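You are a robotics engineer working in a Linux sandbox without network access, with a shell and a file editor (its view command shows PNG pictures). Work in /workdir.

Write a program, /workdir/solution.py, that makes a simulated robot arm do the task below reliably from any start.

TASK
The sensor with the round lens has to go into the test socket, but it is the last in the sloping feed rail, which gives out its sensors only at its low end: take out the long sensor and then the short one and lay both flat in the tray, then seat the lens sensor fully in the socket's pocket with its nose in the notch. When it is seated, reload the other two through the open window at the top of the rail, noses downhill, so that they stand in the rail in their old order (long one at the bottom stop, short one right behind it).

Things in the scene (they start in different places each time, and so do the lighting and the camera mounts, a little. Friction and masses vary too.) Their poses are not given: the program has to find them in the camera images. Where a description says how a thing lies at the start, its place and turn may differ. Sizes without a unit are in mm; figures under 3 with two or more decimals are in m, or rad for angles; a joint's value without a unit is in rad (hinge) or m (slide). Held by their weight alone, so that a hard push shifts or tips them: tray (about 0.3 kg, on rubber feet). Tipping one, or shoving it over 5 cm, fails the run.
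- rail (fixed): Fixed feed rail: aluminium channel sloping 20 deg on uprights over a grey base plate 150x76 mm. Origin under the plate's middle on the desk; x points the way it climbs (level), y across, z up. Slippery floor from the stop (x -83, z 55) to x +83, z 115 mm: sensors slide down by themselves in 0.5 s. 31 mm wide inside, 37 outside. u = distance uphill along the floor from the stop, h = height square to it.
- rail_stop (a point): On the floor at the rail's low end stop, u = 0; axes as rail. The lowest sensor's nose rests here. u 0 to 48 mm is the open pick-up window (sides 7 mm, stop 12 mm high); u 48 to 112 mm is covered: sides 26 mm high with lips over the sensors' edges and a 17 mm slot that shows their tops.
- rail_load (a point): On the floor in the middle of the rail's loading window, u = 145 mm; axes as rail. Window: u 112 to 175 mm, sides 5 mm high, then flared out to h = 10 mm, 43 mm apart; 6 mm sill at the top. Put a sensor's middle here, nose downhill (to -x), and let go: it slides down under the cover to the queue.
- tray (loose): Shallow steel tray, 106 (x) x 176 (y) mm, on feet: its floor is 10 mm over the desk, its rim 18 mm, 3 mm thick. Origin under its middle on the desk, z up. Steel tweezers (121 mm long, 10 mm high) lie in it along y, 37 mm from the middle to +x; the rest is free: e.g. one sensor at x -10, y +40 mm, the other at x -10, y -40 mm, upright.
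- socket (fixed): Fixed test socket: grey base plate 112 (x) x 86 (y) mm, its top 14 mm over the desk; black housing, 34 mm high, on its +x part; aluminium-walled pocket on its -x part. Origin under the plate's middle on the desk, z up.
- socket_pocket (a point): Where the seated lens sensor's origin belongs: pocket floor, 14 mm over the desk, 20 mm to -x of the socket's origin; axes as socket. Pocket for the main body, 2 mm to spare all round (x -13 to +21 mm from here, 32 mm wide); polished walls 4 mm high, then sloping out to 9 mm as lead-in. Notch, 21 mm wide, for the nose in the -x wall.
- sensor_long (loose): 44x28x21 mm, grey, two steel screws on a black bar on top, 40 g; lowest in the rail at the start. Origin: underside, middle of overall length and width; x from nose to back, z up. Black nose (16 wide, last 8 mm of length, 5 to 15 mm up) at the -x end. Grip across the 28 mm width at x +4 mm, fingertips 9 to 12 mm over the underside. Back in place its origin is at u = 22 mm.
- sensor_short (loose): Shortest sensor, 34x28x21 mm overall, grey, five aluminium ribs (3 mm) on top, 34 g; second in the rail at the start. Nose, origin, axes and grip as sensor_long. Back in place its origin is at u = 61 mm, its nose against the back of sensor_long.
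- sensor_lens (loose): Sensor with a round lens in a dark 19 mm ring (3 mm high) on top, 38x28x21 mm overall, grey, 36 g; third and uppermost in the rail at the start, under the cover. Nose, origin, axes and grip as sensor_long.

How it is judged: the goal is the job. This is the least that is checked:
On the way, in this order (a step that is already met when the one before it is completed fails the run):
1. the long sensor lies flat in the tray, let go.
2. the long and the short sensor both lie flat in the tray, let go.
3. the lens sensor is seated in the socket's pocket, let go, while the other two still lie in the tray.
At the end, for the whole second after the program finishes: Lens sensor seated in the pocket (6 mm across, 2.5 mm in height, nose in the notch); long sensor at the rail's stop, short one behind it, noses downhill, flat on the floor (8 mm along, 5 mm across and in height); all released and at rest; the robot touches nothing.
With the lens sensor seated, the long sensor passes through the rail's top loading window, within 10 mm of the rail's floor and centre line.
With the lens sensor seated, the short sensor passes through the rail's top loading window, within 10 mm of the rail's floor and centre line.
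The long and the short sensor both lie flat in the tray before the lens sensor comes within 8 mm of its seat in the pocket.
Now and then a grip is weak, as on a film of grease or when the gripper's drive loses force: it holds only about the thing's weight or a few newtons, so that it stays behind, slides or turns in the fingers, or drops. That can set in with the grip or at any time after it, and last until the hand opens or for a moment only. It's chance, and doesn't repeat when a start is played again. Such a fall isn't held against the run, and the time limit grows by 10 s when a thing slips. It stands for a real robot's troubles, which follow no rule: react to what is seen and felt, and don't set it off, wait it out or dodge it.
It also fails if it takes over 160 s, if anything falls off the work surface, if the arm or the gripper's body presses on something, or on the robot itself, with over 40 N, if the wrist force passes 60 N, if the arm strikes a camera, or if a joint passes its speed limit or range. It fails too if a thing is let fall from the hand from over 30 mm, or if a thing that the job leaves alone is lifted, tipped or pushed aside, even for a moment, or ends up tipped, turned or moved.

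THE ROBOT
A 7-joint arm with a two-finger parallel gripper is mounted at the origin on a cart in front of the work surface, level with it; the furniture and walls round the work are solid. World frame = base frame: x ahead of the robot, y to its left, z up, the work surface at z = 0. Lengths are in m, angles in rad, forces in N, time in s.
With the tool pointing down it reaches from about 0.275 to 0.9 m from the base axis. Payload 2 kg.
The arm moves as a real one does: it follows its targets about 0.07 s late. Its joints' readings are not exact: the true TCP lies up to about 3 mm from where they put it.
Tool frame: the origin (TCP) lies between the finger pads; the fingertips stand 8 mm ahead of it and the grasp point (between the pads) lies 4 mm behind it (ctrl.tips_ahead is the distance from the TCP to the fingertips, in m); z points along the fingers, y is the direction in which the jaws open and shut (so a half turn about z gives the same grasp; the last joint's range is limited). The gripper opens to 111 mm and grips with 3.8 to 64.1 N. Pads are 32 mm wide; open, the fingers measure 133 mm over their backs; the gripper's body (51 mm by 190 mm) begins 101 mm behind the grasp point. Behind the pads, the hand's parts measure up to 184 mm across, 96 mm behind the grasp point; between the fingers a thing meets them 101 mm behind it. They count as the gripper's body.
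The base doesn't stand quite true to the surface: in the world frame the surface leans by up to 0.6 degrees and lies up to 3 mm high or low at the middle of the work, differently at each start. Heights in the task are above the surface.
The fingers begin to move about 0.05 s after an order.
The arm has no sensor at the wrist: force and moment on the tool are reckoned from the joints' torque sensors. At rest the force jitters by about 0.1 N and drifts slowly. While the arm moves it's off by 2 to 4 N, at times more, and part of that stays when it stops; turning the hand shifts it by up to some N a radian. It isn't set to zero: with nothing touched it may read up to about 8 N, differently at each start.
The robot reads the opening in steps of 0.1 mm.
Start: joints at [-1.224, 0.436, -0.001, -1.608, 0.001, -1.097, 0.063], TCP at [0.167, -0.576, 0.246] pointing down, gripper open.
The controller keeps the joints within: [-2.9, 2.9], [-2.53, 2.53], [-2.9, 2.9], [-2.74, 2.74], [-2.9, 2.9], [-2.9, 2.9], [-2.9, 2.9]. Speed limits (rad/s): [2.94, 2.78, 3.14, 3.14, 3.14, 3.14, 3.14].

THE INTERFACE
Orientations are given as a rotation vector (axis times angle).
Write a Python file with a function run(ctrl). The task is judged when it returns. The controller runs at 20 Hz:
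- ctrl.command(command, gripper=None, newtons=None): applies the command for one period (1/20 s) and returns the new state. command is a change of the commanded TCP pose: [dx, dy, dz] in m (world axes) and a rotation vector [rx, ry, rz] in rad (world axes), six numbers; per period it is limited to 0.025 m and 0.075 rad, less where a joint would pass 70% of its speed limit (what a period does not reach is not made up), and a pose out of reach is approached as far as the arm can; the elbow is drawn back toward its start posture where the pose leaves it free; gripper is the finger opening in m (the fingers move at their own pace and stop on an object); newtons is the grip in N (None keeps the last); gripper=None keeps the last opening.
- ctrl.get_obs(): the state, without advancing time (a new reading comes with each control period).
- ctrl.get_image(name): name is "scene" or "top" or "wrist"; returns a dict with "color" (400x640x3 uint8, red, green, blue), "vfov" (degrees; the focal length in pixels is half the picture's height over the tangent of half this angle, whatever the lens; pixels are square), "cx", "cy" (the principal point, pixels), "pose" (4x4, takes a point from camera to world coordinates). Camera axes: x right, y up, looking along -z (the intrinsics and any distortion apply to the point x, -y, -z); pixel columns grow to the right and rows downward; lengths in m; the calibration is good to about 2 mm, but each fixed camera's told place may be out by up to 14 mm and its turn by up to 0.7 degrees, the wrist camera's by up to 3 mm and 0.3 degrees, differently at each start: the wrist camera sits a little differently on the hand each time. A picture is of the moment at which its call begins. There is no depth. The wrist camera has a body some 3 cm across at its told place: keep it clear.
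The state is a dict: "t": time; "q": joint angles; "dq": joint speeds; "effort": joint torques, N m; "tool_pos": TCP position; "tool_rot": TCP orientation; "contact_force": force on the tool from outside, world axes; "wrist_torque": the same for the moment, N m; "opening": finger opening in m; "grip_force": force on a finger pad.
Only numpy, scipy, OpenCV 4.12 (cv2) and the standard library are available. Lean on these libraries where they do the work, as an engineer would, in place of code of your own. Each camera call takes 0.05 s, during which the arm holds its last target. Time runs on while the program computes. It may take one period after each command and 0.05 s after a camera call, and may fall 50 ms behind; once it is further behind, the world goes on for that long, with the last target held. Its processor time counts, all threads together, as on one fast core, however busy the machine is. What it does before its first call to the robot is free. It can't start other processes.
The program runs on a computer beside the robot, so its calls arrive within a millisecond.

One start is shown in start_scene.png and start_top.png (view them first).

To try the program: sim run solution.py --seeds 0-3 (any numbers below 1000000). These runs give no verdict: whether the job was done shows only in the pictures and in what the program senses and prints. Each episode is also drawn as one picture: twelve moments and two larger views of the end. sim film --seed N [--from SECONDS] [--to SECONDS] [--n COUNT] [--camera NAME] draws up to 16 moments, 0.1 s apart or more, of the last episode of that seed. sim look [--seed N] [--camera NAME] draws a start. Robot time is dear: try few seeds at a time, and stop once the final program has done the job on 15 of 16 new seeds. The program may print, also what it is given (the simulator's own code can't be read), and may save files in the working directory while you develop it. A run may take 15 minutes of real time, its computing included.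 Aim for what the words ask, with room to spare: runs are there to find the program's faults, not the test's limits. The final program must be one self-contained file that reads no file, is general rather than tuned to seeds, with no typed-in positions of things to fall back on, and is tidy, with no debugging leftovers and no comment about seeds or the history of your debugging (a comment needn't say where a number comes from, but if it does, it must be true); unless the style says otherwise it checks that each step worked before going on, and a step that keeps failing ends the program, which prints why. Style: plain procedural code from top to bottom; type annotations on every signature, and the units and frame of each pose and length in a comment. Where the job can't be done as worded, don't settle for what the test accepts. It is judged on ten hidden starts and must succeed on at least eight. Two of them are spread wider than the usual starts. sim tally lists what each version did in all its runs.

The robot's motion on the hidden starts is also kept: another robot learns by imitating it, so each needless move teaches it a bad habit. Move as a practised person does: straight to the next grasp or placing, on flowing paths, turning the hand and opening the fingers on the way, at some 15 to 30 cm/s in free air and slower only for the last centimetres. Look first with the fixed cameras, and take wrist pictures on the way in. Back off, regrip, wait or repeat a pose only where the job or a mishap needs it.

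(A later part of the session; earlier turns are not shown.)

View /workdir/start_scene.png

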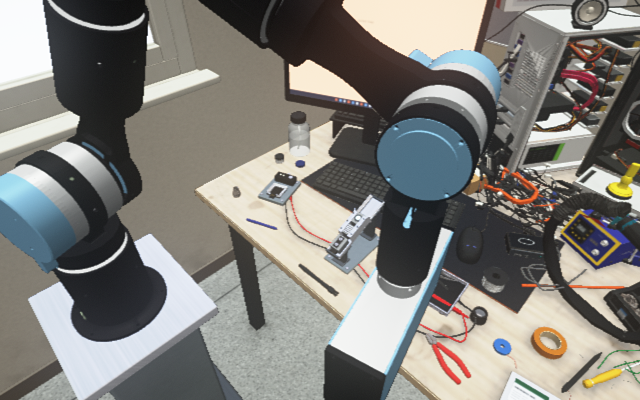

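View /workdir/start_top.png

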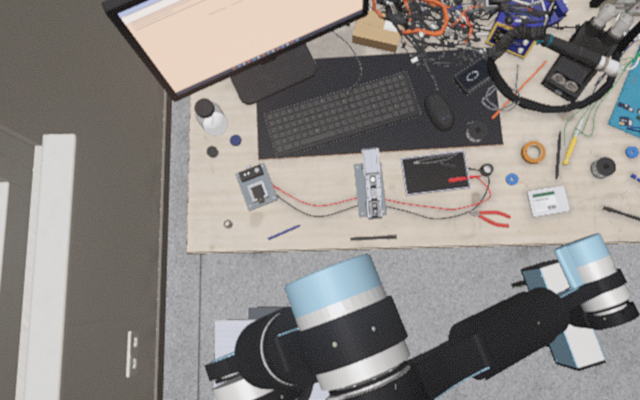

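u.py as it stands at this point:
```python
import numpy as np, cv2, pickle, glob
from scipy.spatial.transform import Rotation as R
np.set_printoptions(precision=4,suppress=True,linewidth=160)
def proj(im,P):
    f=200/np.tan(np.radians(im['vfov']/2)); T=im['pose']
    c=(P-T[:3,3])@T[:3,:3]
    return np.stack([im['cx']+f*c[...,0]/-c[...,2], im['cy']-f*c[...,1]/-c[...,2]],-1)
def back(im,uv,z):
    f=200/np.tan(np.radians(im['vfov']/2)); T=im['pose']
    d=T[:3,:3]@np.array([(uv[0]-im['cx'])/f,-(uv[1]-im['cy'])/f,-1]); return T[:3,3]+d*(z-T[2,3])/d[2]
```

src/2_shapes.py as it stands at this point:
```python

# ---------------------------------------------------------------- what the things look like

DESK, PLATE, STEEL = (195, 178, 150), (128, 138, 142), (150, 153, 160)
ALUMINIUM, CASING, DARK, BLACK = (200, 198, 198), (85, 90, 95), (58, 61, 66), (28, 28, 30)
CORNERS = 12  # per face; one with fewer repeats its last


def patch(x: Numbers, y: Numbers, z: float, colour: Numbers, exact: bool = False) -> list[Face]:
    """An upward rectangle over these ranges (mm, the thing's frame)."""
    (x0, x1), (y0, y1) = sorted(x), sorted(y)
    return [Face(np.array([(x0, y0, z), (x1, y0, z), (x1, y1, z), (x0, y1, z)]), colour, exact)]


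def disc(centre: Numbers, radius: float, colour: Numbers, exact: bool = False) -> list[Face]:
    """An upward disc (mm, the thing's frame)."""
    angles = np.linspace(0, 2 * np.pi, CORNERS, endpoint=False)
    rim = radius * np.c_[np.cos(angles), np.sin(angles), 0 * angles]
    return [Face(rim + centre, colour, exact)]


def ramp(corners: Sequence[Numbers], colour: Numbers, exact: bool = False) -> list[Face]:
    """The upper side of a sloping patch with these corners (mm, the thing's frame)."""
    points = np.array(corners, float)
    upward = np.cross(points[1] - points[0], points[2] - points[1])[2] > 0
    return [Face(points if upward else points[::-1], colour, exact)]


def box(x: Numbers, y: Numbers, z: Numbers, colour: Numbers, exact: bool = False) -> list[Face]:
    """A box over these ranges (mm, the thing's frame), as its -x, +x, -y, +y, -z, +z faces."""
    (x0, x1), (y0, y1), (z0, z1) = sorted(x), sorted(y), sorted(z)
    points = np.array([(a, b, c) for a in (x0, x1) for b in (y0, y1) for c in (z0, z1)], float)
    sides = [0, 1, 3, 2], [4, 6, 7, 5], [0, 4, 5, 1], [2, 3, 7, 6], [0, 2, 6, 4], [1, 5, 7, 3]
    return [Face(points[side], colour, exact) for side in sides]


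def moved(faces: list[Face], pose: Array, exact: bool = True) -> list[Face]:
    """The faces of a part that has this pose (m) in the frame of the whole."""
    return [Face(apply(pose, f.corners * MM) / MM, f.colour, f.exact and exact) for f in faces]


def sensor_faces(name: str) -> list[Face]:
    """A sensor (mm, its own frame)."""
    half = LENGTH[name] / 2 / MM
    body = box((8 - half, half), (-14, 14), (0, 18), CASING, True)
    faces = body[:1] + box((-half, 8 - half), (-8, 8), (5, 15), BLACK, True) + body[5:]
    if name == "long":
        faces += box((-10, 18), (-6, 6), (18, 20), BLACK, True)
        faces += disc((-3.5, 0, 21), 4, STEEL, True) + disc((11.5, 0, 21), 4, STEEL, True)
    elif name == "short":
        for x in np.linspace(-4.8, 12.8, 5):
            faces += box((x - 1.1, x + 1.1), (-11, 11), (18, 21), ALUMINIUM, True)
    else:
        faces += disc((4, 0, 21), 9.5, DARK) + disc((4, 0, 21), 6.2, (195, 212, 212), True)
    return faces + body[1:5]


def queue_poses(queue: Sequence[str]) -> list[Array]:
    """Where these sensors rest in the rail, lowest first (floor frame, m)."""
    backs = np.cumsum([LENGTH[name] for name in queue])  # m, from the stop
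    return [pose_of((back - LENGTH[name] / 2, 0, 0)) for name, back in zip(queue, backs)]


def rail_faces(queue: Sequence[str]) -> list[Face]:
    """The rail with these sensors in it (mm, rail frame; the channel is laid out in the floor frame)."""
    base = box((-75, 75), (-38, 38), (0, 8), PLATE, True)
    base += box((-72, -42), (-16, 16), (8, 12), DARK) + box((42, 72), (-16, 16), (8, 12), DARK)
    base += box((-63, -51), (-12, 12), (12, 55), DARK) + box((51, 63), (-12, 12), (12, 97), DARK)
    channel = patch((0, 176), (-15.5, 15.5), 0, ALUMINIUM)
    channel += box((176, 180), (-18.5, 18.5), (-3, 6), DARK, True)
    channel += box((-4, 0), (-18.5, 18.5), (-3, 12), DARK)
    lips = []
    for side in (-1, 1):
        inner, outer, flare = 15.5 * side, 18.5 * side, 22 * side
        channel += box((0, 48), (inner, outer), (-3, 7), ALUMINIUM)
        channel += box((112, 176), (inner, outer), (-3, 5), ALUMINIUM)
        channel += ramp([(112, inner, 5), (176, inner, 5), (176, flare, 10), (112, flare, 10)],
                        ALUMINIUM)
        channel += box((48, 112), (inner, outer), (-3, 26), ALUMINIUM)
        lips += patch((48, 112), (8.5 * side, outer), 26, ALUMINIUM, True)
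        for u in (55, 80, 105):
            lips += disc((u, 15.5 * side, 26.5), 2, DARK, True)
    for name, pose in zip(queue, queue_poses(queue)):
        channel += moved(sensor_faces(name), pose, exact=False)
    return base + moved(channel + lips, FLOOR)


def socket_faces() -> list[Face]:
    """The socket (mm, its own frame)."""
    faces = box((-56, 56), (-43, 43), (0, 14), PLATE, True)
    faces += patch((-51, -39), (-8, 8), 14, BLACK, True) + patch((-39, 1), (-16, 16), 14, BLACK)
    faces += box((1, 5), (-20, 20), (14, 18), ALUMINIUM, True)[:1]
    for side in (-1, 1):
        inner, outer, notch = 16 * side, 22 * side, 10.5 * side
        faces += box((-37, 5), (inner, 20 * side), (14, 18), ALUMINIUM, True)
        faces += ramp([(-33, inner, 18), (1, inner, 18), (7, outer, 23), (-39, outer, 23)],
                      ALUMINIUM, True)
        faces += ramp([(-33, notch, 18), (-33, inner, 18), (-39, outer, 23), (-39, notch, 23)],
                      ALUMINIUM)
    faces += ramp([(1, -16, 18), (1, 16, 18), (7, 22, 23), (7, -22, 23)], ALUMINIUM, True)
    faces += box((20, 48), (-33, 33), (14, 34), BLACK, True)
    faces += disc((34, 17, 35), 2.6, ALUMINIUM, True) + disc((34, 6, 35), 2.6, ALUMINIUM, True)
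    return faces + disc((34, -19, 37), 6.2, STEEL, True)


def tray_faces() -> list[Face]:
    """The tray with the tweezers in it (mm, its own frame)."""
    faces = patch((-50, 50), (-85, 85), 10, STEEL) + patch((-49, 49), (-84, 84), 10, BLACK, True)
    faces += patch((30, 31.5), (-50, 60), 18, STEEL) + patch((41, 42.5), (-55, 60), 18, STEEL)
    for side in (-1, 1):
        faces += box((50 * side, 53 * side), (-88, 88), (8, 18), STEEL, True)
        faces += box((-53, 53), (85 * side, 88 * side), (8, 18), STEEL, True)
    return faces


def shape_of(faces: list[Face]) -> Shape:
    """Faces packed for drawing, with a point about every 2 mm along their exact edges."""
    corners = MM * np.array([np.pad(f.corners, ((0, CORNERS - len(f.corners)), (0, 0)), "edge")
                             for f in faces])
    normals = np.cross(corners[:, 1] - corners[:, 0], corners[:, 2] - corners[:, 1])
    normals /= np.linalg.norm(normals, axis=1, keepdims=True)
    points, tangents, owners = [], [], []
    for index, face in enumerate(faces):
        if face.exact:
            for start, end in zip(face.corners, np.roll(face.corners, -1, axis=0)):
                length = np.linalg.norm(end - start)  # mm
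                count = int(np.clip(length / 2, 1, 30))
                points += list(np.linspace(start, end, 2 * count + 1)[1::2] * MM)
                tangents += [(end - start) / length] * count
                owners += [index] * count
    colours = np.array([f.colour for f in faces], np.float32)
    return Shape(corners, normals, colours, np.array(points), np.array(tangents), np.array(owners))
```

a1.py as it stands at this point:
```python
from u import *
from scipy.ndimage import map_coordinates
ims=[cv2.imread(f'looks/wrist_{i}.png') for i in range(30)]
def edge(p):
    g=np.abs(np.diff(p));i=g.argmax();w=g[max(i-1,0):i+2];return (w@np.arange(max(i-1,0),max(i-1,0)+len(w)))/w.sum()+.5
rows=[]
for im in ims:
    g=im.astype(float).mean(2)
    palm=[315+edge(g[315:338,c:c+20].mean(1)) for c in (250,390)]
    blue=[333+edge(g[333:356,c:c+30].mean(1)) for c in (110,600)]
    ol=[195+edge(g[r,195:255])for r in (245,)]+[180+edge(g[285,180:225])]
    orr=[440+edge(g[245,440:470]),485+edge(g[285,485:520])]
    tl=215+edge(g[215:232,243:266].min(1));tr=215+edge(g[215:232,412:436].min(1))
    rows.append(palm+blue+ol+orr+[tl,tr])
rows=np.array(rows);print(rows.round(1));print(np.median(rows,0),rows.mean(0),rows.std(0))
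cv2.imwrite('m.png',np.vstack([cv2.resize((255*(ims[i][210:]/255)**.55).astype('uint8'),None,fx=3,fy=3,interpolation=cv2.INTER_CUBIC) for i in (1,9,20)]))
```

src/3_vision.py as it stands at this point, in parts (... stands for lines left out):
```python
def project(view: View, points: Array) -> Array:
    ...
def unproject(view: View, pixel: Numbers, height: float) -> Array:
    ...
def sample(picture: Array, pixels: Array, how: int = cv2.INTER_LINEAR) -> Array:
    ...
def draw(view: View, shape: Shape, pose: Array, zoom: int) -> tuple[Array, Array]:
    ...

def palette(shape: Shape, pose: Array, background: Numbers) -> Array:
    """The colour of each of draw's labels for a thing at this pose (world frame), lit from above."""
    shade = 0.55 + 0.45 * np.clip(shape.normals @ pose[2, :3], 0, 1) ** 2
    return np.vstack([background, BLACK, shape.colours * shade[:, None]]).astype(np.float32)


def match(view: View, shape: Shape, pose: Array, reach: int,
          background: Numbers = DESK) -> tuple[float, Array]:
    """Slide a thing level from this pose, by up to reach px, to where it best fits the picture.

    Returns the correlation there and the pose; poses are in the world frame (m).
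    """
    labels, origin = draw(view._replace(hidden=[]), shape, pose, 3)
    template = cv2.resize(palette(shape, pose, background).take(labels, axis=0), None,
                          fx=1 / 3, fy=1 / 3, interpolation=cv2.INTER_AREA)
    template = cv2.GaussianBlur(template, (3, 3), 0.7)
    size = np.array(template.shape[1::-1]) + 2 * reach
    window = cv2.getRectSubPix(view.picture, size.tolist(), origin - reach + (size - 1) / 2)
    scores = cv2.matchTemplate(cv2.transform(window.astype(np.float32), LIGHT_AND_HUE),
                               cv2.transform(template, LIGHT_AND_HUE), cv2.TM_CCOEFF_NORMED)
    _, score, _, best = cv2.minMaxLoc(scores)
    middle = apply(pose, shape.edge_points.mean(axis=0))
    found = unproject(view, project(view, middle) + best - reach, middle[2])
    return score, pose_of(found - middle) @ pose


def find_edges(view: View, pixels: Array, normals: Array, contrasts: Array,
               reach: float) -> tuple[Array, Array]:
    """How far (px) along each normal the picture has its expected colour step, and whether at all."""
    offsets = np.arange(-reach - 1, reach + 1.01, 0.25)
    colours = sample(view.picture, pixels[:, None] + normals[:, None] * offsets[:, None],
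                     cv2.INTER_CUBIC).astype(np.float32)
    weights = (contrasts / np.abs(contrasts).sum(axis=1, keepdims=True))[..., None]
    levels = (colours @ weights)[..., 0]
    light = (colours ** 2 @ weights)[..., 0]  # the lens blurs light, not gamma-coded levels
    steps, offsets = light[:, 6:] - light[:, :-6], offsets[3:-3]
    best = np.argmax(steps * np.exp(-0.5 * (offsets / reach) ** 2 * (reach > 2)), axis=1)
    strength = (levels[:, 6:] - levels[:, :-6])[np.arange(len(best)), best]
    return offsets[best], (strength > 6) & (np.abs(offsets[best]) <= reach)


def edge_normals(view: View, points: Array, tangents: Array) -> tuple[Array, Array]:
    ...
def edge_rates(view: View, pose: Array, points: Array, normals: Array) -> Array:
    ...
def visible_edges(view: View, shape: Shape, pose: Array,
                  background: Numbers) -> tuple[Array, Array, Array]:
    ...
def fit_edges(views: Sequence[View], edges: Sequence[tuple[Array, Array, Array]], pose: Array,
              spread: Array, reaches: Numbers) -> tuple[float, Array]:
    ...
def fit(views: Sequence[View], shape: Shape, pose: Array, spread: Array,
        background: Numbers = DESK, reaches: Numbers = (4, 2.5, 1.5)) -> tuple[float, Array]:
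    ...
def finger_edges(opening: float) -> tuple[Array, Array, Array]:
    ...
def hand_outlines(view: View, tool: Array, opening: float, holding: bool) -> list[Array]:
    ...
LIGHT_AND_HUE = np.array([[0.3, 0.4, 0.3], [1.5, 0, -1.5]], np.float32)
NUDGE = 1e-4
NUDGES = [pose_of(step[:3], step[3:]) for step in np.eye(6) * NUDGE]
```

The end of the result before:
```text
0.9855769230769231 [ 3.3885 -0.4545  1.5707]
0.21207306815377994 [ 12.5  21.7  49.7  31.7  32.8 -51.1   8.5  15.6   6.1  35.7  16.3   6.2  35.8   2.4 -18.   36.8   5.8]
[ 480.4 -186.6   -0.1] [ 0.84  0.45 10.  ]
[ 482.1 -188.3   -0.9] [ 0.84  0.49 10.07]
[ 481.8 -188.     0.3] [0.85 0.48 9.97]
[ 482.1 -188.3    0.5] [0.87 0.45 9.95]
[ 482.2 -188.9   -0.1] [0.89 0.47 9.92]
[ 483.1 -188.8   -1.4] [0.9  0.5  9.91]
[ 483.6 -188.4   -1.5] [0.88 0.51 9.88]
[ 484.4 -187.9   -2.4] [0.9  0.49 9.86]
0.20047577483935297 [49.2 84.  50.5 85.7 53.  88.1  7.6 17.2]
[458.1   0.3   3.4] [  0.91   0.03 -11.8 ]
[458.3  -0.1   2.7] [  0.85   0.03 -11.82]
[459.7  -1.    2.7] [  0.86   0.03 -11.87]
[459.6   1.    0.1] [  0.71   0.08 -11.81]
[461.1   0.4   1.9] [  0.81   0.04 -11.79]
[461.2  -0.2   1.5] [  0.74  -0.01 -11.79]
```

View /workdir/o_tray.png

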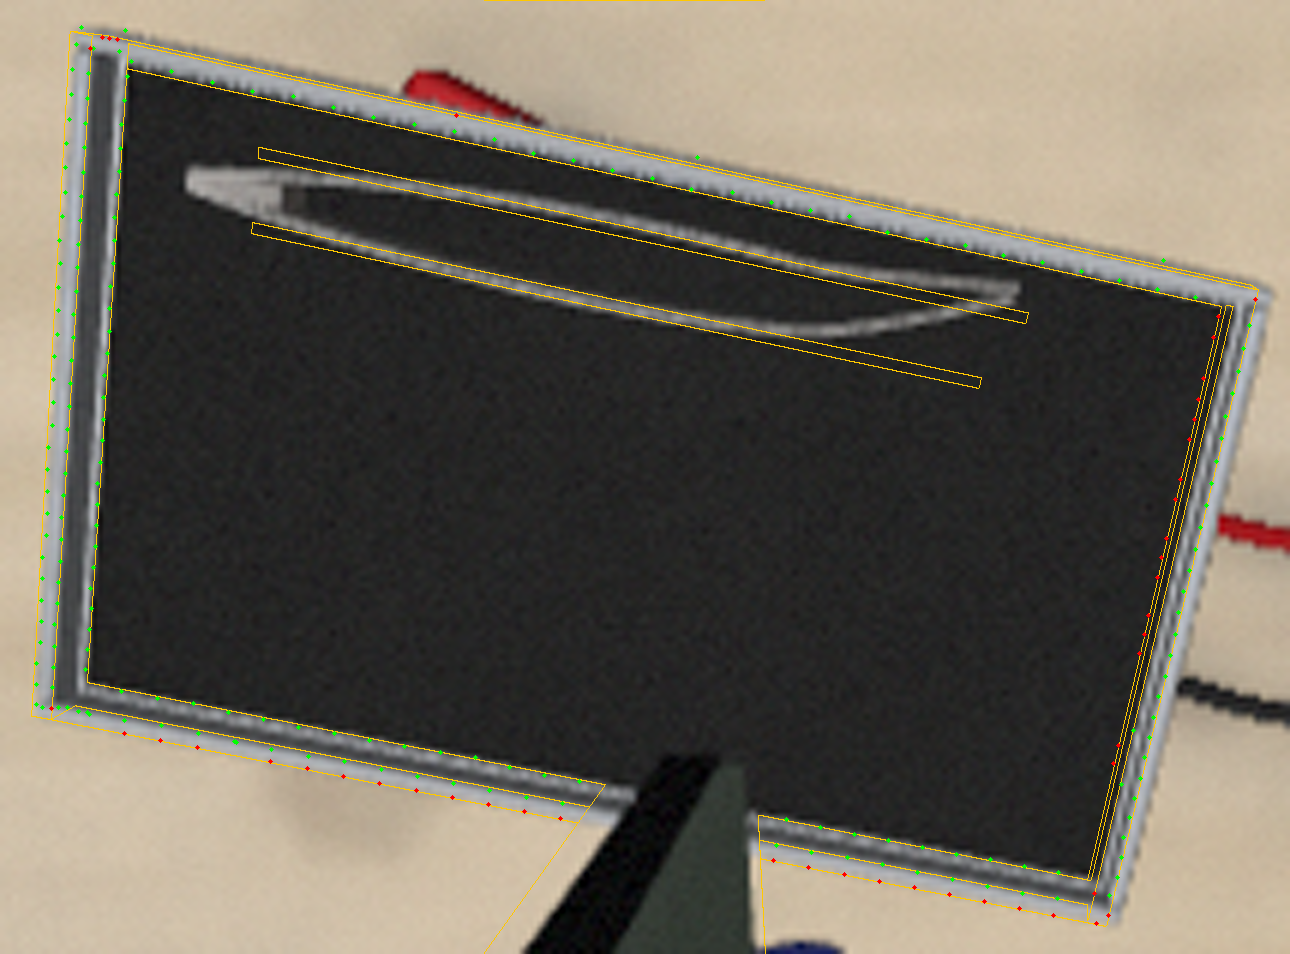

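```bash
cd /workdir; python3 - <<'E'
s=open('src/2_shapes.py').read()
s=s.replace("(-43, 43), (0, 14), PLATE, True)","(-43, 43), (2, 12.5), PLATE, True)  # up to its rounded edge")
s=s.replace("patch((-51, -39), (-8, 8), 14, BLACK, True)","patch((-51, -39), (-8.5, 8.5), 15.6, BLACK, True)")
s=s.replace("box((20, 48), (-33, 33), (14, 34)","box((21.7, 49.7), (-31.7, 31.7), (14, 32.8)")
s=s.replace("disc((34, 17, 35), 2.6, ALUMINIUM, True) + disc((34, 6, 35), 2.6,","disc((35.7, 16.2, 35.8), 2.4, ALUMINIUM, True)\n    faces += disc((35.7, 6.2, 35.8), 2.4,").replace("disc((34, -19, 37), 6.2","disc((35.7, -18, 36.8), 5.8")
s=s.replace("patch((30, 31.5), (-50, 60), 18, STEEL) + patch((41, 42.5), (-55, 60), 18, STEEL)","patch((30, 31.5), (-35, 65), 18, STEEL) + patch((41, 42.5), (-50, 55), 18, STEEL)")
s=s.replace("box((50 * side, 53 * side), (-88, 88), (8, 18)","box((50.5 * side, 53 * side), (-88, 88), (8, 17.5)").replace("(85 * side, 88 * side), (8, 18)","(85.5 * side, 88 * side), (8, 17.5)")
open('src/2_shapes.py','w').write(s)
E
cat > src/4_motion.py <<'E'

# ---------------------------------------------------------------- moving the arm
PERIOD = 0.05  # s
SPEED, ACCELERATION, TURN_RATE = 0.28, 0.8, 0.85  # m/s, m/s^2, rad/s
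CREEP = 0.015  # m/s, when feeling for a surface
LIFT = 35 * MM  # m, straight out of and into a place, along the fingers
OPEN = 50 * MM  # m, between the fingers on the way to a sensor
GRIP = 20.0  # N
GRASP = pose_of((4 * MM, 0, 19.5 * MM), (np.pi, 0, 0))  # the tool, sensor frame, m

@dataclass
class Robot:
    """What is kept about the arm between periods; poses are in the world frame, m."""
    ctrl: Any
    state: dict[str, Any]
    aims: list[Array]  # where the tool was meant to be, period by period
    sent: Array  # the target that the controller holds
    trim: Array  # shift (m) and turn (rad) added to the aim against friction and sag
    forces: list[Array]  # N, as read period by period
    mount: Array = field(default_factory=lambda: np.eye(4))  # the wrist camera, tool frame
    opening: float | None = None  # m, as ordered
    held_width: float | None = None  # m, between the fingers while they hold a sensor


class GiveUp(Exception):
    """A step keeps failing."""


def tool_pose(robot: Robot) -> Array:
    """The tool's pose as the joints read it (world frame, m)."""
    return pose_of(robot.state["tool_pos"], robot.state["tool_rot"])


def backed_off(tool: Array, distance: float) -> Array:
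    """A tool pose (world frame, m) drawn back along the fingers by a distance (m)."""
    return tool @ pose_of((0, 0, -distance))


def between(start: Array, end: Array, share: float) -> Array:
    """The pose this share of the way from one pose to another (same frame, m)."""
    return changed(start, share * change(start, end))


def ease(share: Array) -> Array:
    """A rise from 0 to 1 with level ends."""
    share = np.clip(share, 0, 1)
    return share * share * (3 - 2 * share)


def step(robot: Robot, aim: Array, free: bool = True) -> None:
    """Aim the tool at a pose (world frame, m) for one period; in free air, trim off its sag."""
    target = changed(aim, robot.trim)
    robot.state = robot.ctrl.command(change(robot.sent, target), robot.opening, GRIP)
    robot.sent = target
    robot.aims.append(aim)
    robot.forces.append(robot.state["contact_force"])
    if free:
        due = between(robot.aims[-2], robot.aims[-3], 0.2)  # the arm follows this late
        speed = np.linalg.norm(aim[:3, 3] - robot.aims[-3][:3, 3]) / (2 * PERIOD)
        robot.trim += 0.2 / (1 + (speed / 0.08) ** 2) * change(tool_pose(robot), due)


def lost_grip(robot: Robot) -> bool:
    """Whether the fingers have closed on from the sensor they held."""
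    return robot.held_width is not None and robot.state["opening"] < robot.held_width - 2.5 * MM


def clears_rail(points: Array, rail: Array) -> bool:
    """Whether the hand, with a sensor in it, passes the rail at these TCP places (world, m)."""
    u, y, h = apply(np.linalg.inv(rail @ FLOOR), points).T / MM
    return not np.any((np.abs(y) < 65) & (u > -45) & (u < 220) & (h < 53))


def plan(start: Array, goal: Array, rail: Array, rise: float = LIFT,
         descent: float = LIFT) -> list[Array]:
    """Tool poses, one per period: straight out, over in an arc and straight in (world frame, m)."""
    out, over = backed_off(start, rise)[:3, 3], backed_off(goal, descent)[:3, 3]
    t = np.linspace(0, 1, 120)[:, None]
    lowest = min(0.25 * np.linalg.norm((over - out)[:2]), 25 * MM)  # m, of the arc over its ends
    for extra in lowest + np.arange(0, 0.2, 0.01):
        top = max(out[2] + extra * (rise > 0 or extra > lowest), over[2] + extra)
        first = out - start[:3, 2] * (top - out[2])
        second = over - goal[:3, 2] * (top - over[2])
        arc = (1 - t) ** 3 * out + 3 * t * (1 - t) * ((1 - t) * first + t * second) + t ** 3 * over
        if clears_rail(arc, rail) or not clears_rail(arc[[0, -1]], rail):
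            break
    points = np.vstack([start[:3, 3], arc, goal[:3, 3]])
    lengths = np.r_[0, np.cumsum(np.linalg.norm(np.diff(points, axis=0), axis=1))]
    turn = change(start, goal)[3:]
    turned = ease(np.r_[0, t[:, 0], 1])

    # Time the path by its effort: its length, with turning counted as the length it is worth.
    worth = np.linalg.norm(turn) * SPEED / TURN_RATE  # m
    effort = np.r_[0, np.cumsum(np.maximum(np.diff(lengths), worth * np.diff(turned)) + 1e-9)]
    even, gap = np.linspace(0, effort[-1], 200, retstep=True)
    track = np.array([np.interp(even, effort, column) for column in np.c_[points, turned].T]).T
    bends = gaussian_filter1d(np.linalg.norm(np.diff(track[:, :3], 2, axis=0), axis=1), 3) / gap ** 2
    speeds = np.minimum(np.sqrt(1.5 * ACCELERATION / (np.pad(bends, 1, "edge") + 1e-6)), SPEED)
    speeds = np.minimum(speeds, CREEP + np.minimum(7 * even, 4 * even[::-1]))
    for order in (range(1, 200), range(198, -1, -1)):
        for i in order:
            speeds[i] = min(speeds[i], (speeds[i - order.step] ** 2 + 2 * ACCELERATION * gap) ** 0.5)
    times = np.r_[0, np.cumsum(2 * gap / (speeds[1:] + speeds[:-1]))]
    ticks = np.linspace(0, times[-1], int(times[-1] / PERIOD) + 2)[1:]
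    rows = np.array([np.interp(ticks, times, column) for column in track.T]).T
    return [changed(start, np.r_[row[:3] - start[:3, 3], row[3] * turn]) for row in rows]


def bend(path: list[Array], goal: Array) -> None:
    """Lead what is left of a path smoothly to a corrected goal (world frame, m)."""
    correction = change(path[-1], goal)
    needed = np.linalg.norm(correction[:3]) / (3 * MM) + np.linalg.norm(correction[3:]) / 0.025
    count = max(len(path), int(2 * needed))
    places = np.linspace(0, len(path) - 1, count)
    shares = ease(np.arange(1, count + 1) / (0.5 * count))
    path[:] = [changed(between(path[int(i)], path[int(np.ceil(i))], i % 1), share * correction)
               for i, share in zip(places, shares)]


def brake(robot: Robot) -> None:
    """Bring the arm to rest along the way it is going."""
    pace = change(robot.aims[-2], robot.aims[-1])
    for share in (0.7, 0.4, 0.15, 0):
        step(robot, changed(robot.aims[-1], share * pace))


def follow(robot: Robot, path: list[Array], short_of: float = 0.0) -> bool:
    """Use up a path (world frame, m) until short_of (m) from its end; False if the sensor is lost."""
    while path and np.linalg.norm(path[0][:3, 3] - path[-1][:3, 3]) >= short_of:
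        step(robot, path.pop(0))
        if lost_grip(robot):
            robot.opening, robot.held_width = OPEN, None
            brake(robot)
            return False
    return True


def view_of(image: dict[str, Any]) -> View:
    """A camera's answer as a view, at its told pose."""
    focal = image["color"].shape[0] / 2 / np.tan(np.radians(image["vfov"]) / 2)
    return View(image["color"], image["pose"], focal, np.array([image["cx"], image["cy"]]), [])


def glance(robot: Robot, path: list[Array]) -> View:
    """A wrist picture in passing; the period it takes is shared between the steps round it."""
    if len(path) > 3:
        step(robot, between(path.pop(0), path.pop(0), 0.5))
    robot.state = robot.ctrl.get_obs()
    tool = tool_pose(robot)
    view = view_of(robot.ctrl.get_image("wrist"))._replace(camera=tool @ robot.mount)
    robot.aims.append(robot.aims[-1])
    holding = robot.held_width is not None
    return view._replace(hidden=hand_outlines(view, tool, robot.state["opening"], holding))


def calibrate_wrist(robot: Robot) -> None:
    """Measure how the wrist camera sits on the hand from where it sees the open fingers."""
    spread = np.array([4 * MM, 4 * MM, 4 * MM, 0.002, 0.002, 0.004])  # m and rad, tool frame
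    for _ in range(3):
        robot.state = robot.ctrl.get_obs()
        view = view_of(robot.ctrl.get_image("wrist"))
        agreement, tool = fit_edges([view], [finger_edges(robot.state["opening"])],
                                    tool_pose(robot), spread, (10, 6, 3, 2, 1.5))
        if agreement > 0.6:
            robot.mount = seen_from(tool, view.camera)
            return
    raise GiveUp("the wrist camera does not show the fingers")


def close_fingers(robot: Robot, width: float) -> bool:
    """Grip; whether the fingers press firmly on something of this width (m)."""
    robot.opening = 0.0
    for count in range(20):
        before = robot.state["opening"]
        step(robot, robot.aims[-1], free=before > width + 6 * MM)
        if count > 1 and before - robot.state["opening"] < 0.3 * MM:
            if robot.state["grip_force"] > 0.6 * GRIP:
                break
    return abs(robot.state["opening"] - width) < 3 * MM and robot.state["grip_force"] > 0.6 * GRIP


def open_fingers(robot: Robot, opening: float) -> None:
    """Let go, and wait until the fingers are well on their way to this opening (m)."""
    robot.opening, robot.held_width = opening, None
    for _ in range(15):
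        step(robot, robot.aims[-1], free=False)
        if robot.state["opening"] > opening - 10 * MM:
            break


def touch_down(robot: Robot, depth: float) -> bool:
    """Creep along the fingers, by at most depth (m); whether something was felt."""
    start = robot.aims[-1]
    unloaded = np.median(robot.forces[-5:], axis=0)
    for travel in np.arange(CREEP * PERIOD, depth, CREEP * PERIOD):
        if (unloaded - robot.state["contact_force"]) @ start[:3, 2] > 3:
            step(robot, backed_off(robot.aims[-1], 1.2 * MM), free=False)
            return True
        step(robot, backed_off(start, -travel), free=False)
    return False

E
cat > src/5_task.py <<'E'

SHAPES={'socket':shape_of(socket_faces()),'tray':shape_of(tray_faces())}|{n:shape_of(sensor_faces(n)) for n in LENGTH}
RAILS={q:shape_of(rail_faces(q)) for q in [('long','short','lens'),('short','lens'),('lens',),(),('long',),('long','short')]}
STANDING=np.r_[.02,.02,.006,.008,.008,.2]

def survey(view: View, shape: Shape) -> tuple[float, Array]:
    """Search the arm's reach for a thing standing on the desk: correlation, pose (world frame, m)."""
    found = []
    for y in np.arange(-0.6, 0.5, 0.35):  # m, world frame: the middles of overlapping tiles
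        for yaw in np.radians(np.arange(-45, 46, 10)):
            found.append(match(view, shape, pose_of((0.5, y, 0), (0, 0, yaw)), 70))
    closer = [match(view, shape, pose @ pose_of(turn=(0, 0, yaw)), 4)
              for _, pose in sorted(found, key=lambda item: -item[0])[:4]
              for yaw in np.radians([-5, -2.5, 0, 2.5, 5])]
    return max(closer, key=lambda item: item[0])

def fmt(p): return f"{(p[:3,3]*1000).round(1)} {np.degrees(turn_of(p)).round(1)}"
def run(ctrl):
    cv2.setNumThreads(1)
    st=ctrl.get_obs();T=pose_of(st['tool_pos'],st['tool_rot'])
    robot=Robot(ctrl,st,[T]*3,T,np.zeros(6),[st['contact_force']])
    top=view_of(ctrl.get_image('top'))
    queue=['long','short','lens']
    def shp(n): return RAILS[tuple(queue)] if n=='rail' else SHAPES[n]
    P={n:survey(top,shp(n))[1] for n in ('rail','socket','tray')}
    calibrate_wrist(robot)
    def go(n,rel,looks,rise=LIFT,reach=14):
        path=plan(robot.aims[-1],P[n]@rel,P['rail'],rise)
        for d in looks:
            if not follow(robot,path,d): raise GiveUp('lost')
            v=glance(robot,path)
            if n in LENGTH:
                s=0;a,p=fit([v],shp(n),P[n],np.r_[.005,.005,.0003,.005,.005,.1],BLACK)
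            else:
                s,p=match(v,shp(n),P[n],reach) if d>.06 else (0,P[n]);a,p=fit([v],shp(n),p,STANDING)
            print(round(robot.state['t'],2),n,d,round(s,2),round(a,2),fmt(p))
            if a>.55: P[n]=p;bend(path,p@rel)
        if not follow(robot,path): raise GiveUp('lost')
    def grip():
        ok=close_fingers(robot,WIDTH);print('grip',ok,robot.state['opening'],robot.state['grip_force'],fmt(seen_from(robot.aims[-1],tool_pose(robot))));robot.held_width=robot.state['opening']
    def put(n,name,rel):
        go(n,backed_off(rel@GRASP,3*MM),(.1,.045))
        ok=touch_down(robot,9*MM);P[name]=tool_pose(robot)@np.linalg.inv(GRASP);print('touch',ok,fmt(seen_from(P[n]@rel,P[name])));open_fingers(robot,OPEN)
    robot.opening=OPEN
    try:
        r0=P['rail']
        for name in ('long','short','lens'):
            first=name=='long'
            go('rail',FLOOR@queue_poses(queue)[0]@GRASP,(.17,.1,.045) if first else (.045,),0 if first else LIFT,35)
            if first:
                for n in ('tray','socket'):P[n]=pose_of(P['rail'][:3,3]-r0[:3,3])@P[n];print(n,fmt(P[n]))
            grip();queue.pop(0)
            if name=='lens': put('socket',name,POCKET)
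            else: put('tray',name,pose_of((-.01,.035 if first else -.035,.01)))
        for name in ('long','short'):
            go(name,GRASP,(.045,));grip()
            put('rail',name,FLOOR@pose_of((.145,0,0)));queue.append(name)
        follow(robot,plan(robot.aims[-1],P['rail']@FLOOR@pose_of((.11,0,.08))@GRASP,P['rail'],descent=0));glance(robot,[])
    except GiveUp as e: print(robot.state['t'],e)
E
cat > harness.py <<'E'

_run=run
def run(ctrl):
    import pickle,time,traceback
    log=[];ims=[]
    class W:
        tips_ahead=ctrl.tips_ahead
        def get_obs(s): return ctrl.get_obs()
        def command(s,c,gripper=None,newtons=None):
            o=ctrl.command(c,gripper,newtons);log.append((o,np.array(c),gripper));return o
        def get_image(s,n):
            o=ctrl.get_obs();im=ctrl.get_image(n);ims.append(dict(im,obs=o,name=n));return im
    np.set_printoptions(suppress=True)
    try:_run(W())
    except Exception: print(traceback.format_exc())
    f='data/r_%d.pkl'%(time.time()*1e3%1e9);print(f);pickle.dump((log,ims),open(f,'wb'))
E
cat > t3.py <<'E'
from u import *
import time
exec(''.join(open(f).read() for f in sorted(glob.glob('src/*.py'))));cv2.setNumThreads(1)
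d=pickle.load(open(sorted(glob.glob('data/p0*'))[0],'rb'));out=[]
for i in range(30):
    im=cv2.imread(f'looks/top_{i}.png');vw=view_of(dict(d['top'],color=im[...,::-1].copy()));t=time.process_time();r=[]
    for sh,c in ((RAILS['long','short','lens'],(0,0,255)),(SHAPES['socket'],(0,255,0)),(SHAPES['tray'],(255,0,0))):
        s,p=survey(vw,sh);r.append(f'{s:.2f} {(p[:2,3]*1000).round()} {np.degrees(turn_of(p)[2]):.0f}')
        cv2.polylines(im,[cv2.convexHull(project(vw,apply(p,sh.corners.reshape(-1,3))).round().astype('int32'))],True,c)
    t=time.process_time()-t
    w=view_of(dict(d['wrist'],color=cv2.imread(f'looks/wrist_{i}.png')[...,::-1].copy()));a,T=fit_edges([w],[finger_edges(.11114)],pose_of(d['obs']['tool_pos'],d['obs']['tool_rot']),np.r_[[.004]*3,.002,.002,.004],(10,6,3,2,1.5))
    print(i,r,round(t,2),round(a,2),(seen_from(T,w.camera)[:3,3]*1000-[83.2,-16,-187.7]).round(1));out.append(im[110:270,150:530])
cv2.imwrite('m.png',np.vstack([np.hstack(out[i:i+5]) for i in range(0,30,5)]))
E
export OMP_NUM_THREADS=1 OPENBLAS_NUM_THREADS=1; python3 t3.py
```

View /workdir/m.png

```text
0 ['0.90 [ 468. -337.] -15', '0.93 [ 489. -191.] 8', '0.97 [470.  -2.] -12'] 0.61 0.98 [ 3.4 -0.4  1.6]
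1 ['0.55 [ 498. -115.] 15', '0.93 [ 522. -331.] -2', '0.96 [498. 164.] 2'] 0.58 0.97 [2.9 2.5 1.2]
2 ['0.84 [503. 155.] -10', '0.92 [484. -87.] -18', '0.94 [ 511. -288.] -8'] 0.55 0.98 [ 4.  -0.   0.4]
3 ['0.84 [ 489. -237.] 0', '0.81 [ 513. -445.] -12', '0.94 [486. 121.] 0'] 0.58 0.97 [1.5 0.4 1.9]
4 ['0.83 [500. 165.] -10', '0.90 [ 495. -146.] -12', '0.94 [ 505. -320.] 0'] 0.58 0.97 [ 1.   0.7 -1.9]
5 ['0.77 [ 441. -375.] -5', '0.92 [508. 116.] -18', '0.91 [432. -69.] -2'] 0.64 0.97 [-0.4 -0.3 -0.7]
6 ['0.53 [ 489. -380.] -8', '0.95 [533. 160.] -8', '0.85 [ 547. -216.] 2'] 0.75 0.98 [ 1.9 -0.3  2.9]
7 ['0.52 [ 497. -266.] -8', '0.93 [ 506. -111.] 12', '0.96 [503. 175.] -5'] 0.64 0.98 [1.6 1.2 1.2]
8 ['0.70 [471. 187.] 12', '0.83 [ 508. -400.] 0', '0.93 [ 490. -122.] 0'] 0.65 0.97 [2.4 1.5 1.3]
9 ['0.42 [ 468. -353.] 30', '0.88 [ 522. -111.] 12', '0.89 [541.  69.] -15'] 0.68 0.99 [ 1.8 -0.8  1.7]
10 ['0.86 [ 463. -309.] -8', '0.90 [517. -87.] 15', '0.96 [427. 127.] -2'] 0.64 0.99 [ 3.5  2.4 -0.8]
11 ['0.79 [527. 145.] -15', '0.86 [ 511. -462.] -12', '0.94 [ 508. -175.] 0'] 0.6 0.9 [ 4.1 -0.5 -0.3]
12 ['0.82 [ 439. -262.] -10', '0.89 [ 517. -111.] -18', '0.92 [459.  62.] 0'] 0.59 0.97 [0.7 0.7 2.4]
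13 ['0.51 [ 498. -174.] -25', '0.93 [ 489. -167.] -20', '0.93 [538. 115.] 8'] 0.59 0.96 [ 1.9 -1.1  2.3]
14 ['0.59 [ 460. -234.] 10', '0.92 [ 513. -362.] 8', '0.96 [467.  46.] -12'] 0.57 0.99 [ 3.2 -0.2  1.5]
15 ['0.66 [524.  90.] -15', '0.90 [ 510. -386.] -10', '0.94 [482. -87.] 5'] 0.58 0.96 [1.1 3.2 2.2]
16 ['0.81 [ 482. -451.] -5', '0.92 [ 479. -109.] 15', '0.94 [484.  76.] 5'] 0.57 0.97 [3.5 0.9 2.4]
17 ['0.89 [559. 191.] -2', '0.89 [ 549. -272.] 5', '0.93 [486. -66.] 2'] 0.59 0.98 [-0.   0.9  2.6]
18 ['0.87 [578. 139.] -15', '0.90 [ 510. -416.] -2', '0.89 [ 533. -240.] 0'] 0.56 0.98 [ 3.5 -0.2  2.8]
19 ['0.58 [ 471. -192.] -12', '0.84 [ 510. -410.] 2', '0.91 [500. 127.] 0'] 0.58 0.98 [2.6 2.  0.9]
20 ['0.74 [469. 211.] -2', '0.81 [ 516. -419.] 20', '0.93 [ 539. -176.] -2'] 0.59 0.98 [1.6 0.4 1.7]
21 ['0.44 [ 452. -262.] -12', '0.87 [522. 117.] -15', '0.92 [478. -69.] 2'] 0.64 0.97 [0.8 0.2 1.5]
22 ['0.48 [530. 132.] 30', '0.94 [516. 122.] 12', '0.93 [ 476. -178.] -12'] 0.56 0.98 [ 2.8 -0.  -0.1]
23 ['0.75 [522. 169.] -12', '0.91 [524. -49.] -12', '0.95 [ 497. -215.] -5'] 0.57 0.92 [2.3 0.2 3.1]
24 ['0.84 [543. 180.] 0', '0.89 [ 514. -197.] -18', '0.91 [ 554. -410.] -2'] 0.6 0.99 [-0.7  2.8 -0.5]
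25 ['0.87 [ 479. -263.] -5', '0.91 [ 511. -143.] 10', '0.95 [513.  58.] 10'] 0.57 0.92 [3.1 2.4 1. ]
26 ['0.43 [ 474. -208.] 8', '0.90 [ 524. -357.] -12', '0.95 [495.  89.] -5'] 0.56 0.98 [4.2 1.1 1.4]
27 ['0.82 [540. 125.] -5', '0.89 [536. -95.] -12', '0.94 [ 516. -264.] -10'] 0.58 0.99 [ 1.5 -1.3 -0.2]
28 ['0.48 [559. 170.] -50', '0.87 [ 546. -337.] 22', '0.89 [555. 180.] 12'] 0.57 0.98 [ 0.5  1.7 -0.3]
29 ['0.82 [495. 134.] -8', '0.89 [ 487. -154.] -5', '0.94 [ 478. -324.] 2'] 0.56 0.98 [3.4 0.2 2.2]
```

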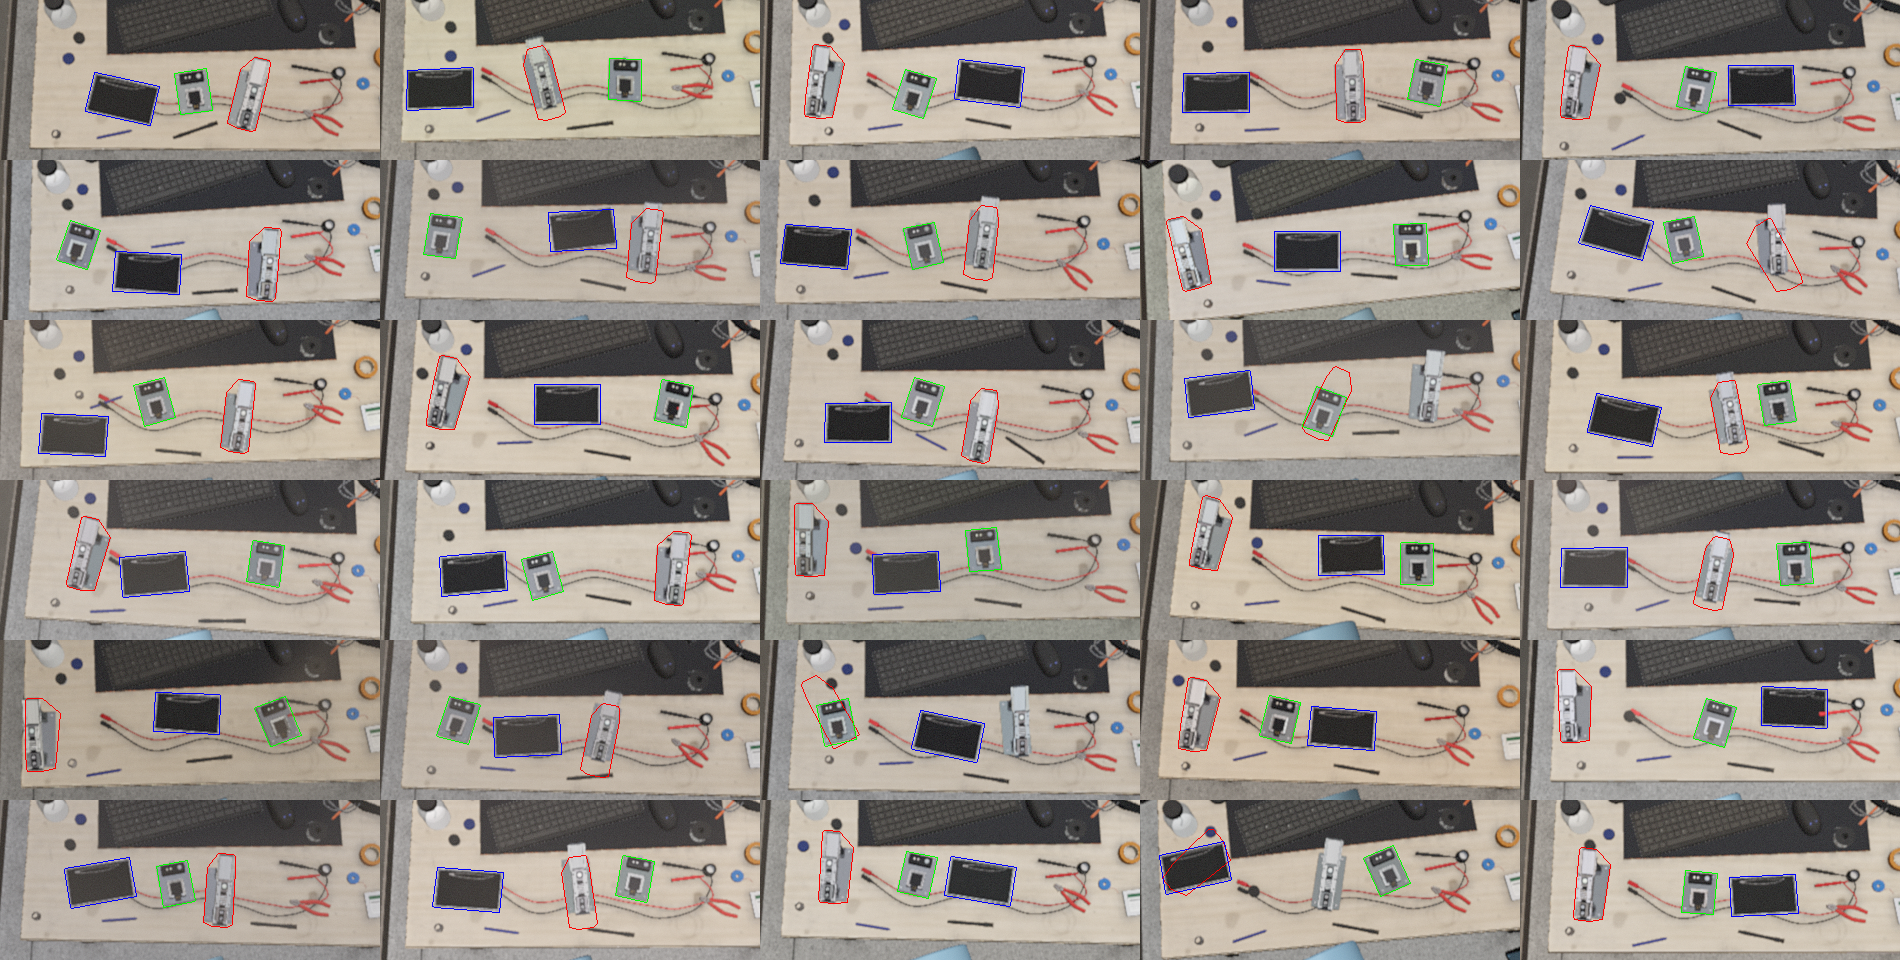

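```bash
cd /workdir; python3 - <<'E'
s=open('src/3_vision.py').read()
a=s.index('def match(');b=s.index('def find_edges')
s=s[:a]+'''def match(view: View, shape: Shape, pose: Array, reach: int,
          background: Numbers = DESK) -> tuple[float, Array]:
    """Slide a thing level from this pose, by up to reach px, to where it best fits the picture.

    Returns the correlation there and the pose; poses are in the world frame (m).
    """
    labels, origin = draw(view._replace(hidden=[]), shape, pose, 3)
    colours = np.c_[palette(shape, pose, background), np.arange(len(shape.colours) + 2) > 0]
    drawing = cv2.resize(colours.astype(np.float32).take(labels, axis=0), None,
                         fx=1 / 3, fy=1 / 3, interpolation=cv2.INTER_AREA)
    drawing = cv2.GaussianBlur(drawing, (3, 3), 0.7)
    size = np.array(drawing.shape[1::-1]) + 2 * reach
    window = cv2.getRectSubPix(view.picture, size.tolist(), origin - reach + (size - 1) / 2)
    scores = cv2.matchTemplate(cv2.transform(window.astype(np.float32), LIGHT_AND_HUE),
                               cv2.transform(drawing[..., :3], LIGHT_AND_HUE),
                               cv2.TM_CCOEFF_NORMED, mask=np.sqrt(drawing[..., 3]))
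    _, score, _, best = cv2.minMaxLoc(np.where(np.abs(scores) <= 1, scores, 0))
    middle = apply(pose, shape.edge_points.mean(axis=0))
    found = unproject(view, project(view, middle) + best - reach, middle[2])
    return score, pose_of(found - middle) @ pose


def halved(view: View) -> View:
    """A view at half its resolution."""
    return View(cv2.pyrDown(view.picture), view.camera, view.focal / 2, view.centre / 2, [])


'''+s[b:]
open('src/3_vision.py','w').write(s)
s=open('src/5_task.py').read()
s=s.replace("    found = []\n","    small, found = halved(view), []\n").replace("match(view, shape, pose_of((0.5, y, 0), (0, 0, yaw)), 70)","match(small, shape, pose_of((0.5, y, 0), (0, 0, yaw)), 36)").replace("np.arange(-0.6, 0.5, 0.35)","(-0.47, -0.15, 0.17)")
open('src/5_task.py','w').write(s)
E
export OMP_NUM_THREADS=1 OPENBLAS_NUM_THREADS=1; python3 t3.py
```

View /workdir/m.png

```text
0 ['0.92 [ 469. -336.] -15', '0.93 [ 489. -193.] 10', '0.93 [469.  -2.] -12'] 0.72 0.98 [ 3.4 -0.4  1.6]
1 ['0.86 [ 524. -108.] 15', '0.93 [ 521. -329.] -2', '0.93 [497. 165.] 2'] 0.76 0.97 [2.9 2.5 1.2]
2 ['0.85 [505. 155.] -10', '0.91 [484. -86.] -18', '0.91 [ 512. -289.] -8'] 0.9 0.98 [ 4.  -0.   0.4]
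3 ['0.87 [ 489. -236.] 2', '0.90 [ 511. -444.] -12', '0.91 [486. 121.] 2'] 0.92 0.97 [1.5 0.4 1.9]
4 ['0.89 [503. 165.] -10', '0.91 [ 497. -145.] -12', '0.92 [ 505. -321.] 0'] 0.75 0.97 [ 1.   0.7 -1.9]
5 ['0.76 [ 442. -377.] -5', '0.87 [508. 114.] -18', '0.90 [433. -70.] -5'] 0.73 0.97 [-0.4 -0.3 -0.7]
6 ['0.84 [ 511. -382.] -5', '0.92 [533. 161.] -8', '0.91 [ 549. -217.] 8'] 0.69 0.98 [ 1.9 -0.3  2.9]
7 ['0.80 [ 524. -270.] -8', '0.92 [ 506. -110.] 12', '0.91 [505. 176.] -5'] 0.71 0.98 [1.6 1.2 1.2]
8 ['0.77 [471. 187.] 12', '0.89 [ 508. -398.] 0', '0.90 [ 489. -121.] 0'] 0.71 0.97 [2.4 1.5 1.3]
9 ['0.78 [ 506. -351.] 2', '0.86 [ 525. -110.] 12', '0.92 [541.  69.] -15'] 0.7 0.99 [ 1.8 -0.8  1.7]
10 ['0.79 [ 462. -310.] -10', '0.92 [517. -89.] 15', '0.91 [427. 125.] -2'] 0.69 0.99 [ 3.5  2.4 -0.8]
11 ['0.90 [529. 145.] -15', '0.88 [ 511. -460.] -15', '0.91 [ 508. -174.] -2'] 0.71 0.9 [ 4.1 -0.5 -0.3]
12 ['0.85 [ 439. -263.] -10', '0.89 [ 517. -113.] -18', '0.89 [459.  62.] 0'] 0.71 0.97 [0.7 0.7 2.4]
13 ['0.85 [ 540. -438.] -8', '0.92 [ 492. -169.] -20', '0.91 [538. 115.] 10'] 0.73 0.96 [ 1.9 -1.1  2.3]
14 ['0.78 [ 484. -230.] 10', '0.92 [ 511. -364.] 10', '0.93 [468.  47.] -12'] 0.72 0.99 [ 3.2 -0.2  1.5]
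15 ['0.86 [524.  90.] -18', '0.85 [ 511. -388.] -10', '0.92 [481. -89.] 5'] 0.72 0.96 [1.1 3.2 2.2]
16 ['0.84 [ 481. -451.] -5', '0.91 [ 478. -107.] 15', '0.90 [483.  76.] 5'] 0.74 0.97 [3.5 0.9 2.4]
17 ['0.85 [559. 191.] -2', '0.92 [ 549. -274.] 5', '0.89 [484. -65.] 2'] 0.73 0.98 [-0.   0.9  2.6]
18 ['0.82 [578. 139.] -15', '0.90 [ 511. -417.] 0', '0.89 [ 535. -241.] 2'] 0.72 0.98 [ 3.5 -0.2  2.8]
19 ['0.82 [ 487. -197.] -12', '0.86 [ 508. -409.] 2', '0.90 [500. 125.] 0'] 0.7 0.98 [2.6 2.  0.9]
20 ['0.81 [468. 213.] 2', '0.84 [ 517. -417.] 20', '0.90 [ 541. -177.] -5'] 0.71 0.98 [1.6 0.4 1.7]
21 ['0.80 [ 489. -269.] -12', '0.91 [522. 117.] -18', '0.90 [479. -67.] 2'] 0.71 0.97 [0.8 0.2 1.5]
22 ['0.80 [ 503. -358.] 2', '0.88 [516. 122.] 12', '0.89 [ 478. -177.] -12'] 0.71 0.98 [ 2.8 -0.  -0.1]
23 ['0.83 [524. 168.] -12', '0.88 [522. -48.] -12', '0.88 [ 500. -217.] -5'] 0.71 0.92 [2.3 0.2 3.1]
24 ['0.80 [543. 180.] 0', '0.83 [ 513. -198.] -18', '0.84 [ 555. -408.] -2'] 0.73 0.99 [-0.7  2.8 -0.5]
25 ['0.80 [ 478. -264.] -5', '0.91 [ 511. -142.] 10', '0.92 [513.  58.] 10'] 0.76 0.92 [3.1 2.4 1. ]
26 ['0.70 [ 508. -205.] 5', '0.90 [ 525. -359.] -12', '0.90 [497.  90.] -5'] 0.73 0.98 [4.2 1.1 1.4]
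27 ['0.84 [540. 124.] -5', '0.88 [536. -97.] -12', '0.88 [ 519. -263.] -10'] 0.72 0.99 [ 1.5 -1.3 -0.2]
28 ['0.82 [ 519. -179.] -8', '0.90 [ 546. -335.] 22', '0.93 [558. 180.] 12'] 0.72 0.98 [ 0.5  1.7 -0.3]
29 ['0.84 [495. 133.] -8', '0.90 [ 486. -153.] -5', '0.91 [ 479. -325.] 2'] 0.7 0.98 [3.4 0.2 2.2]
```

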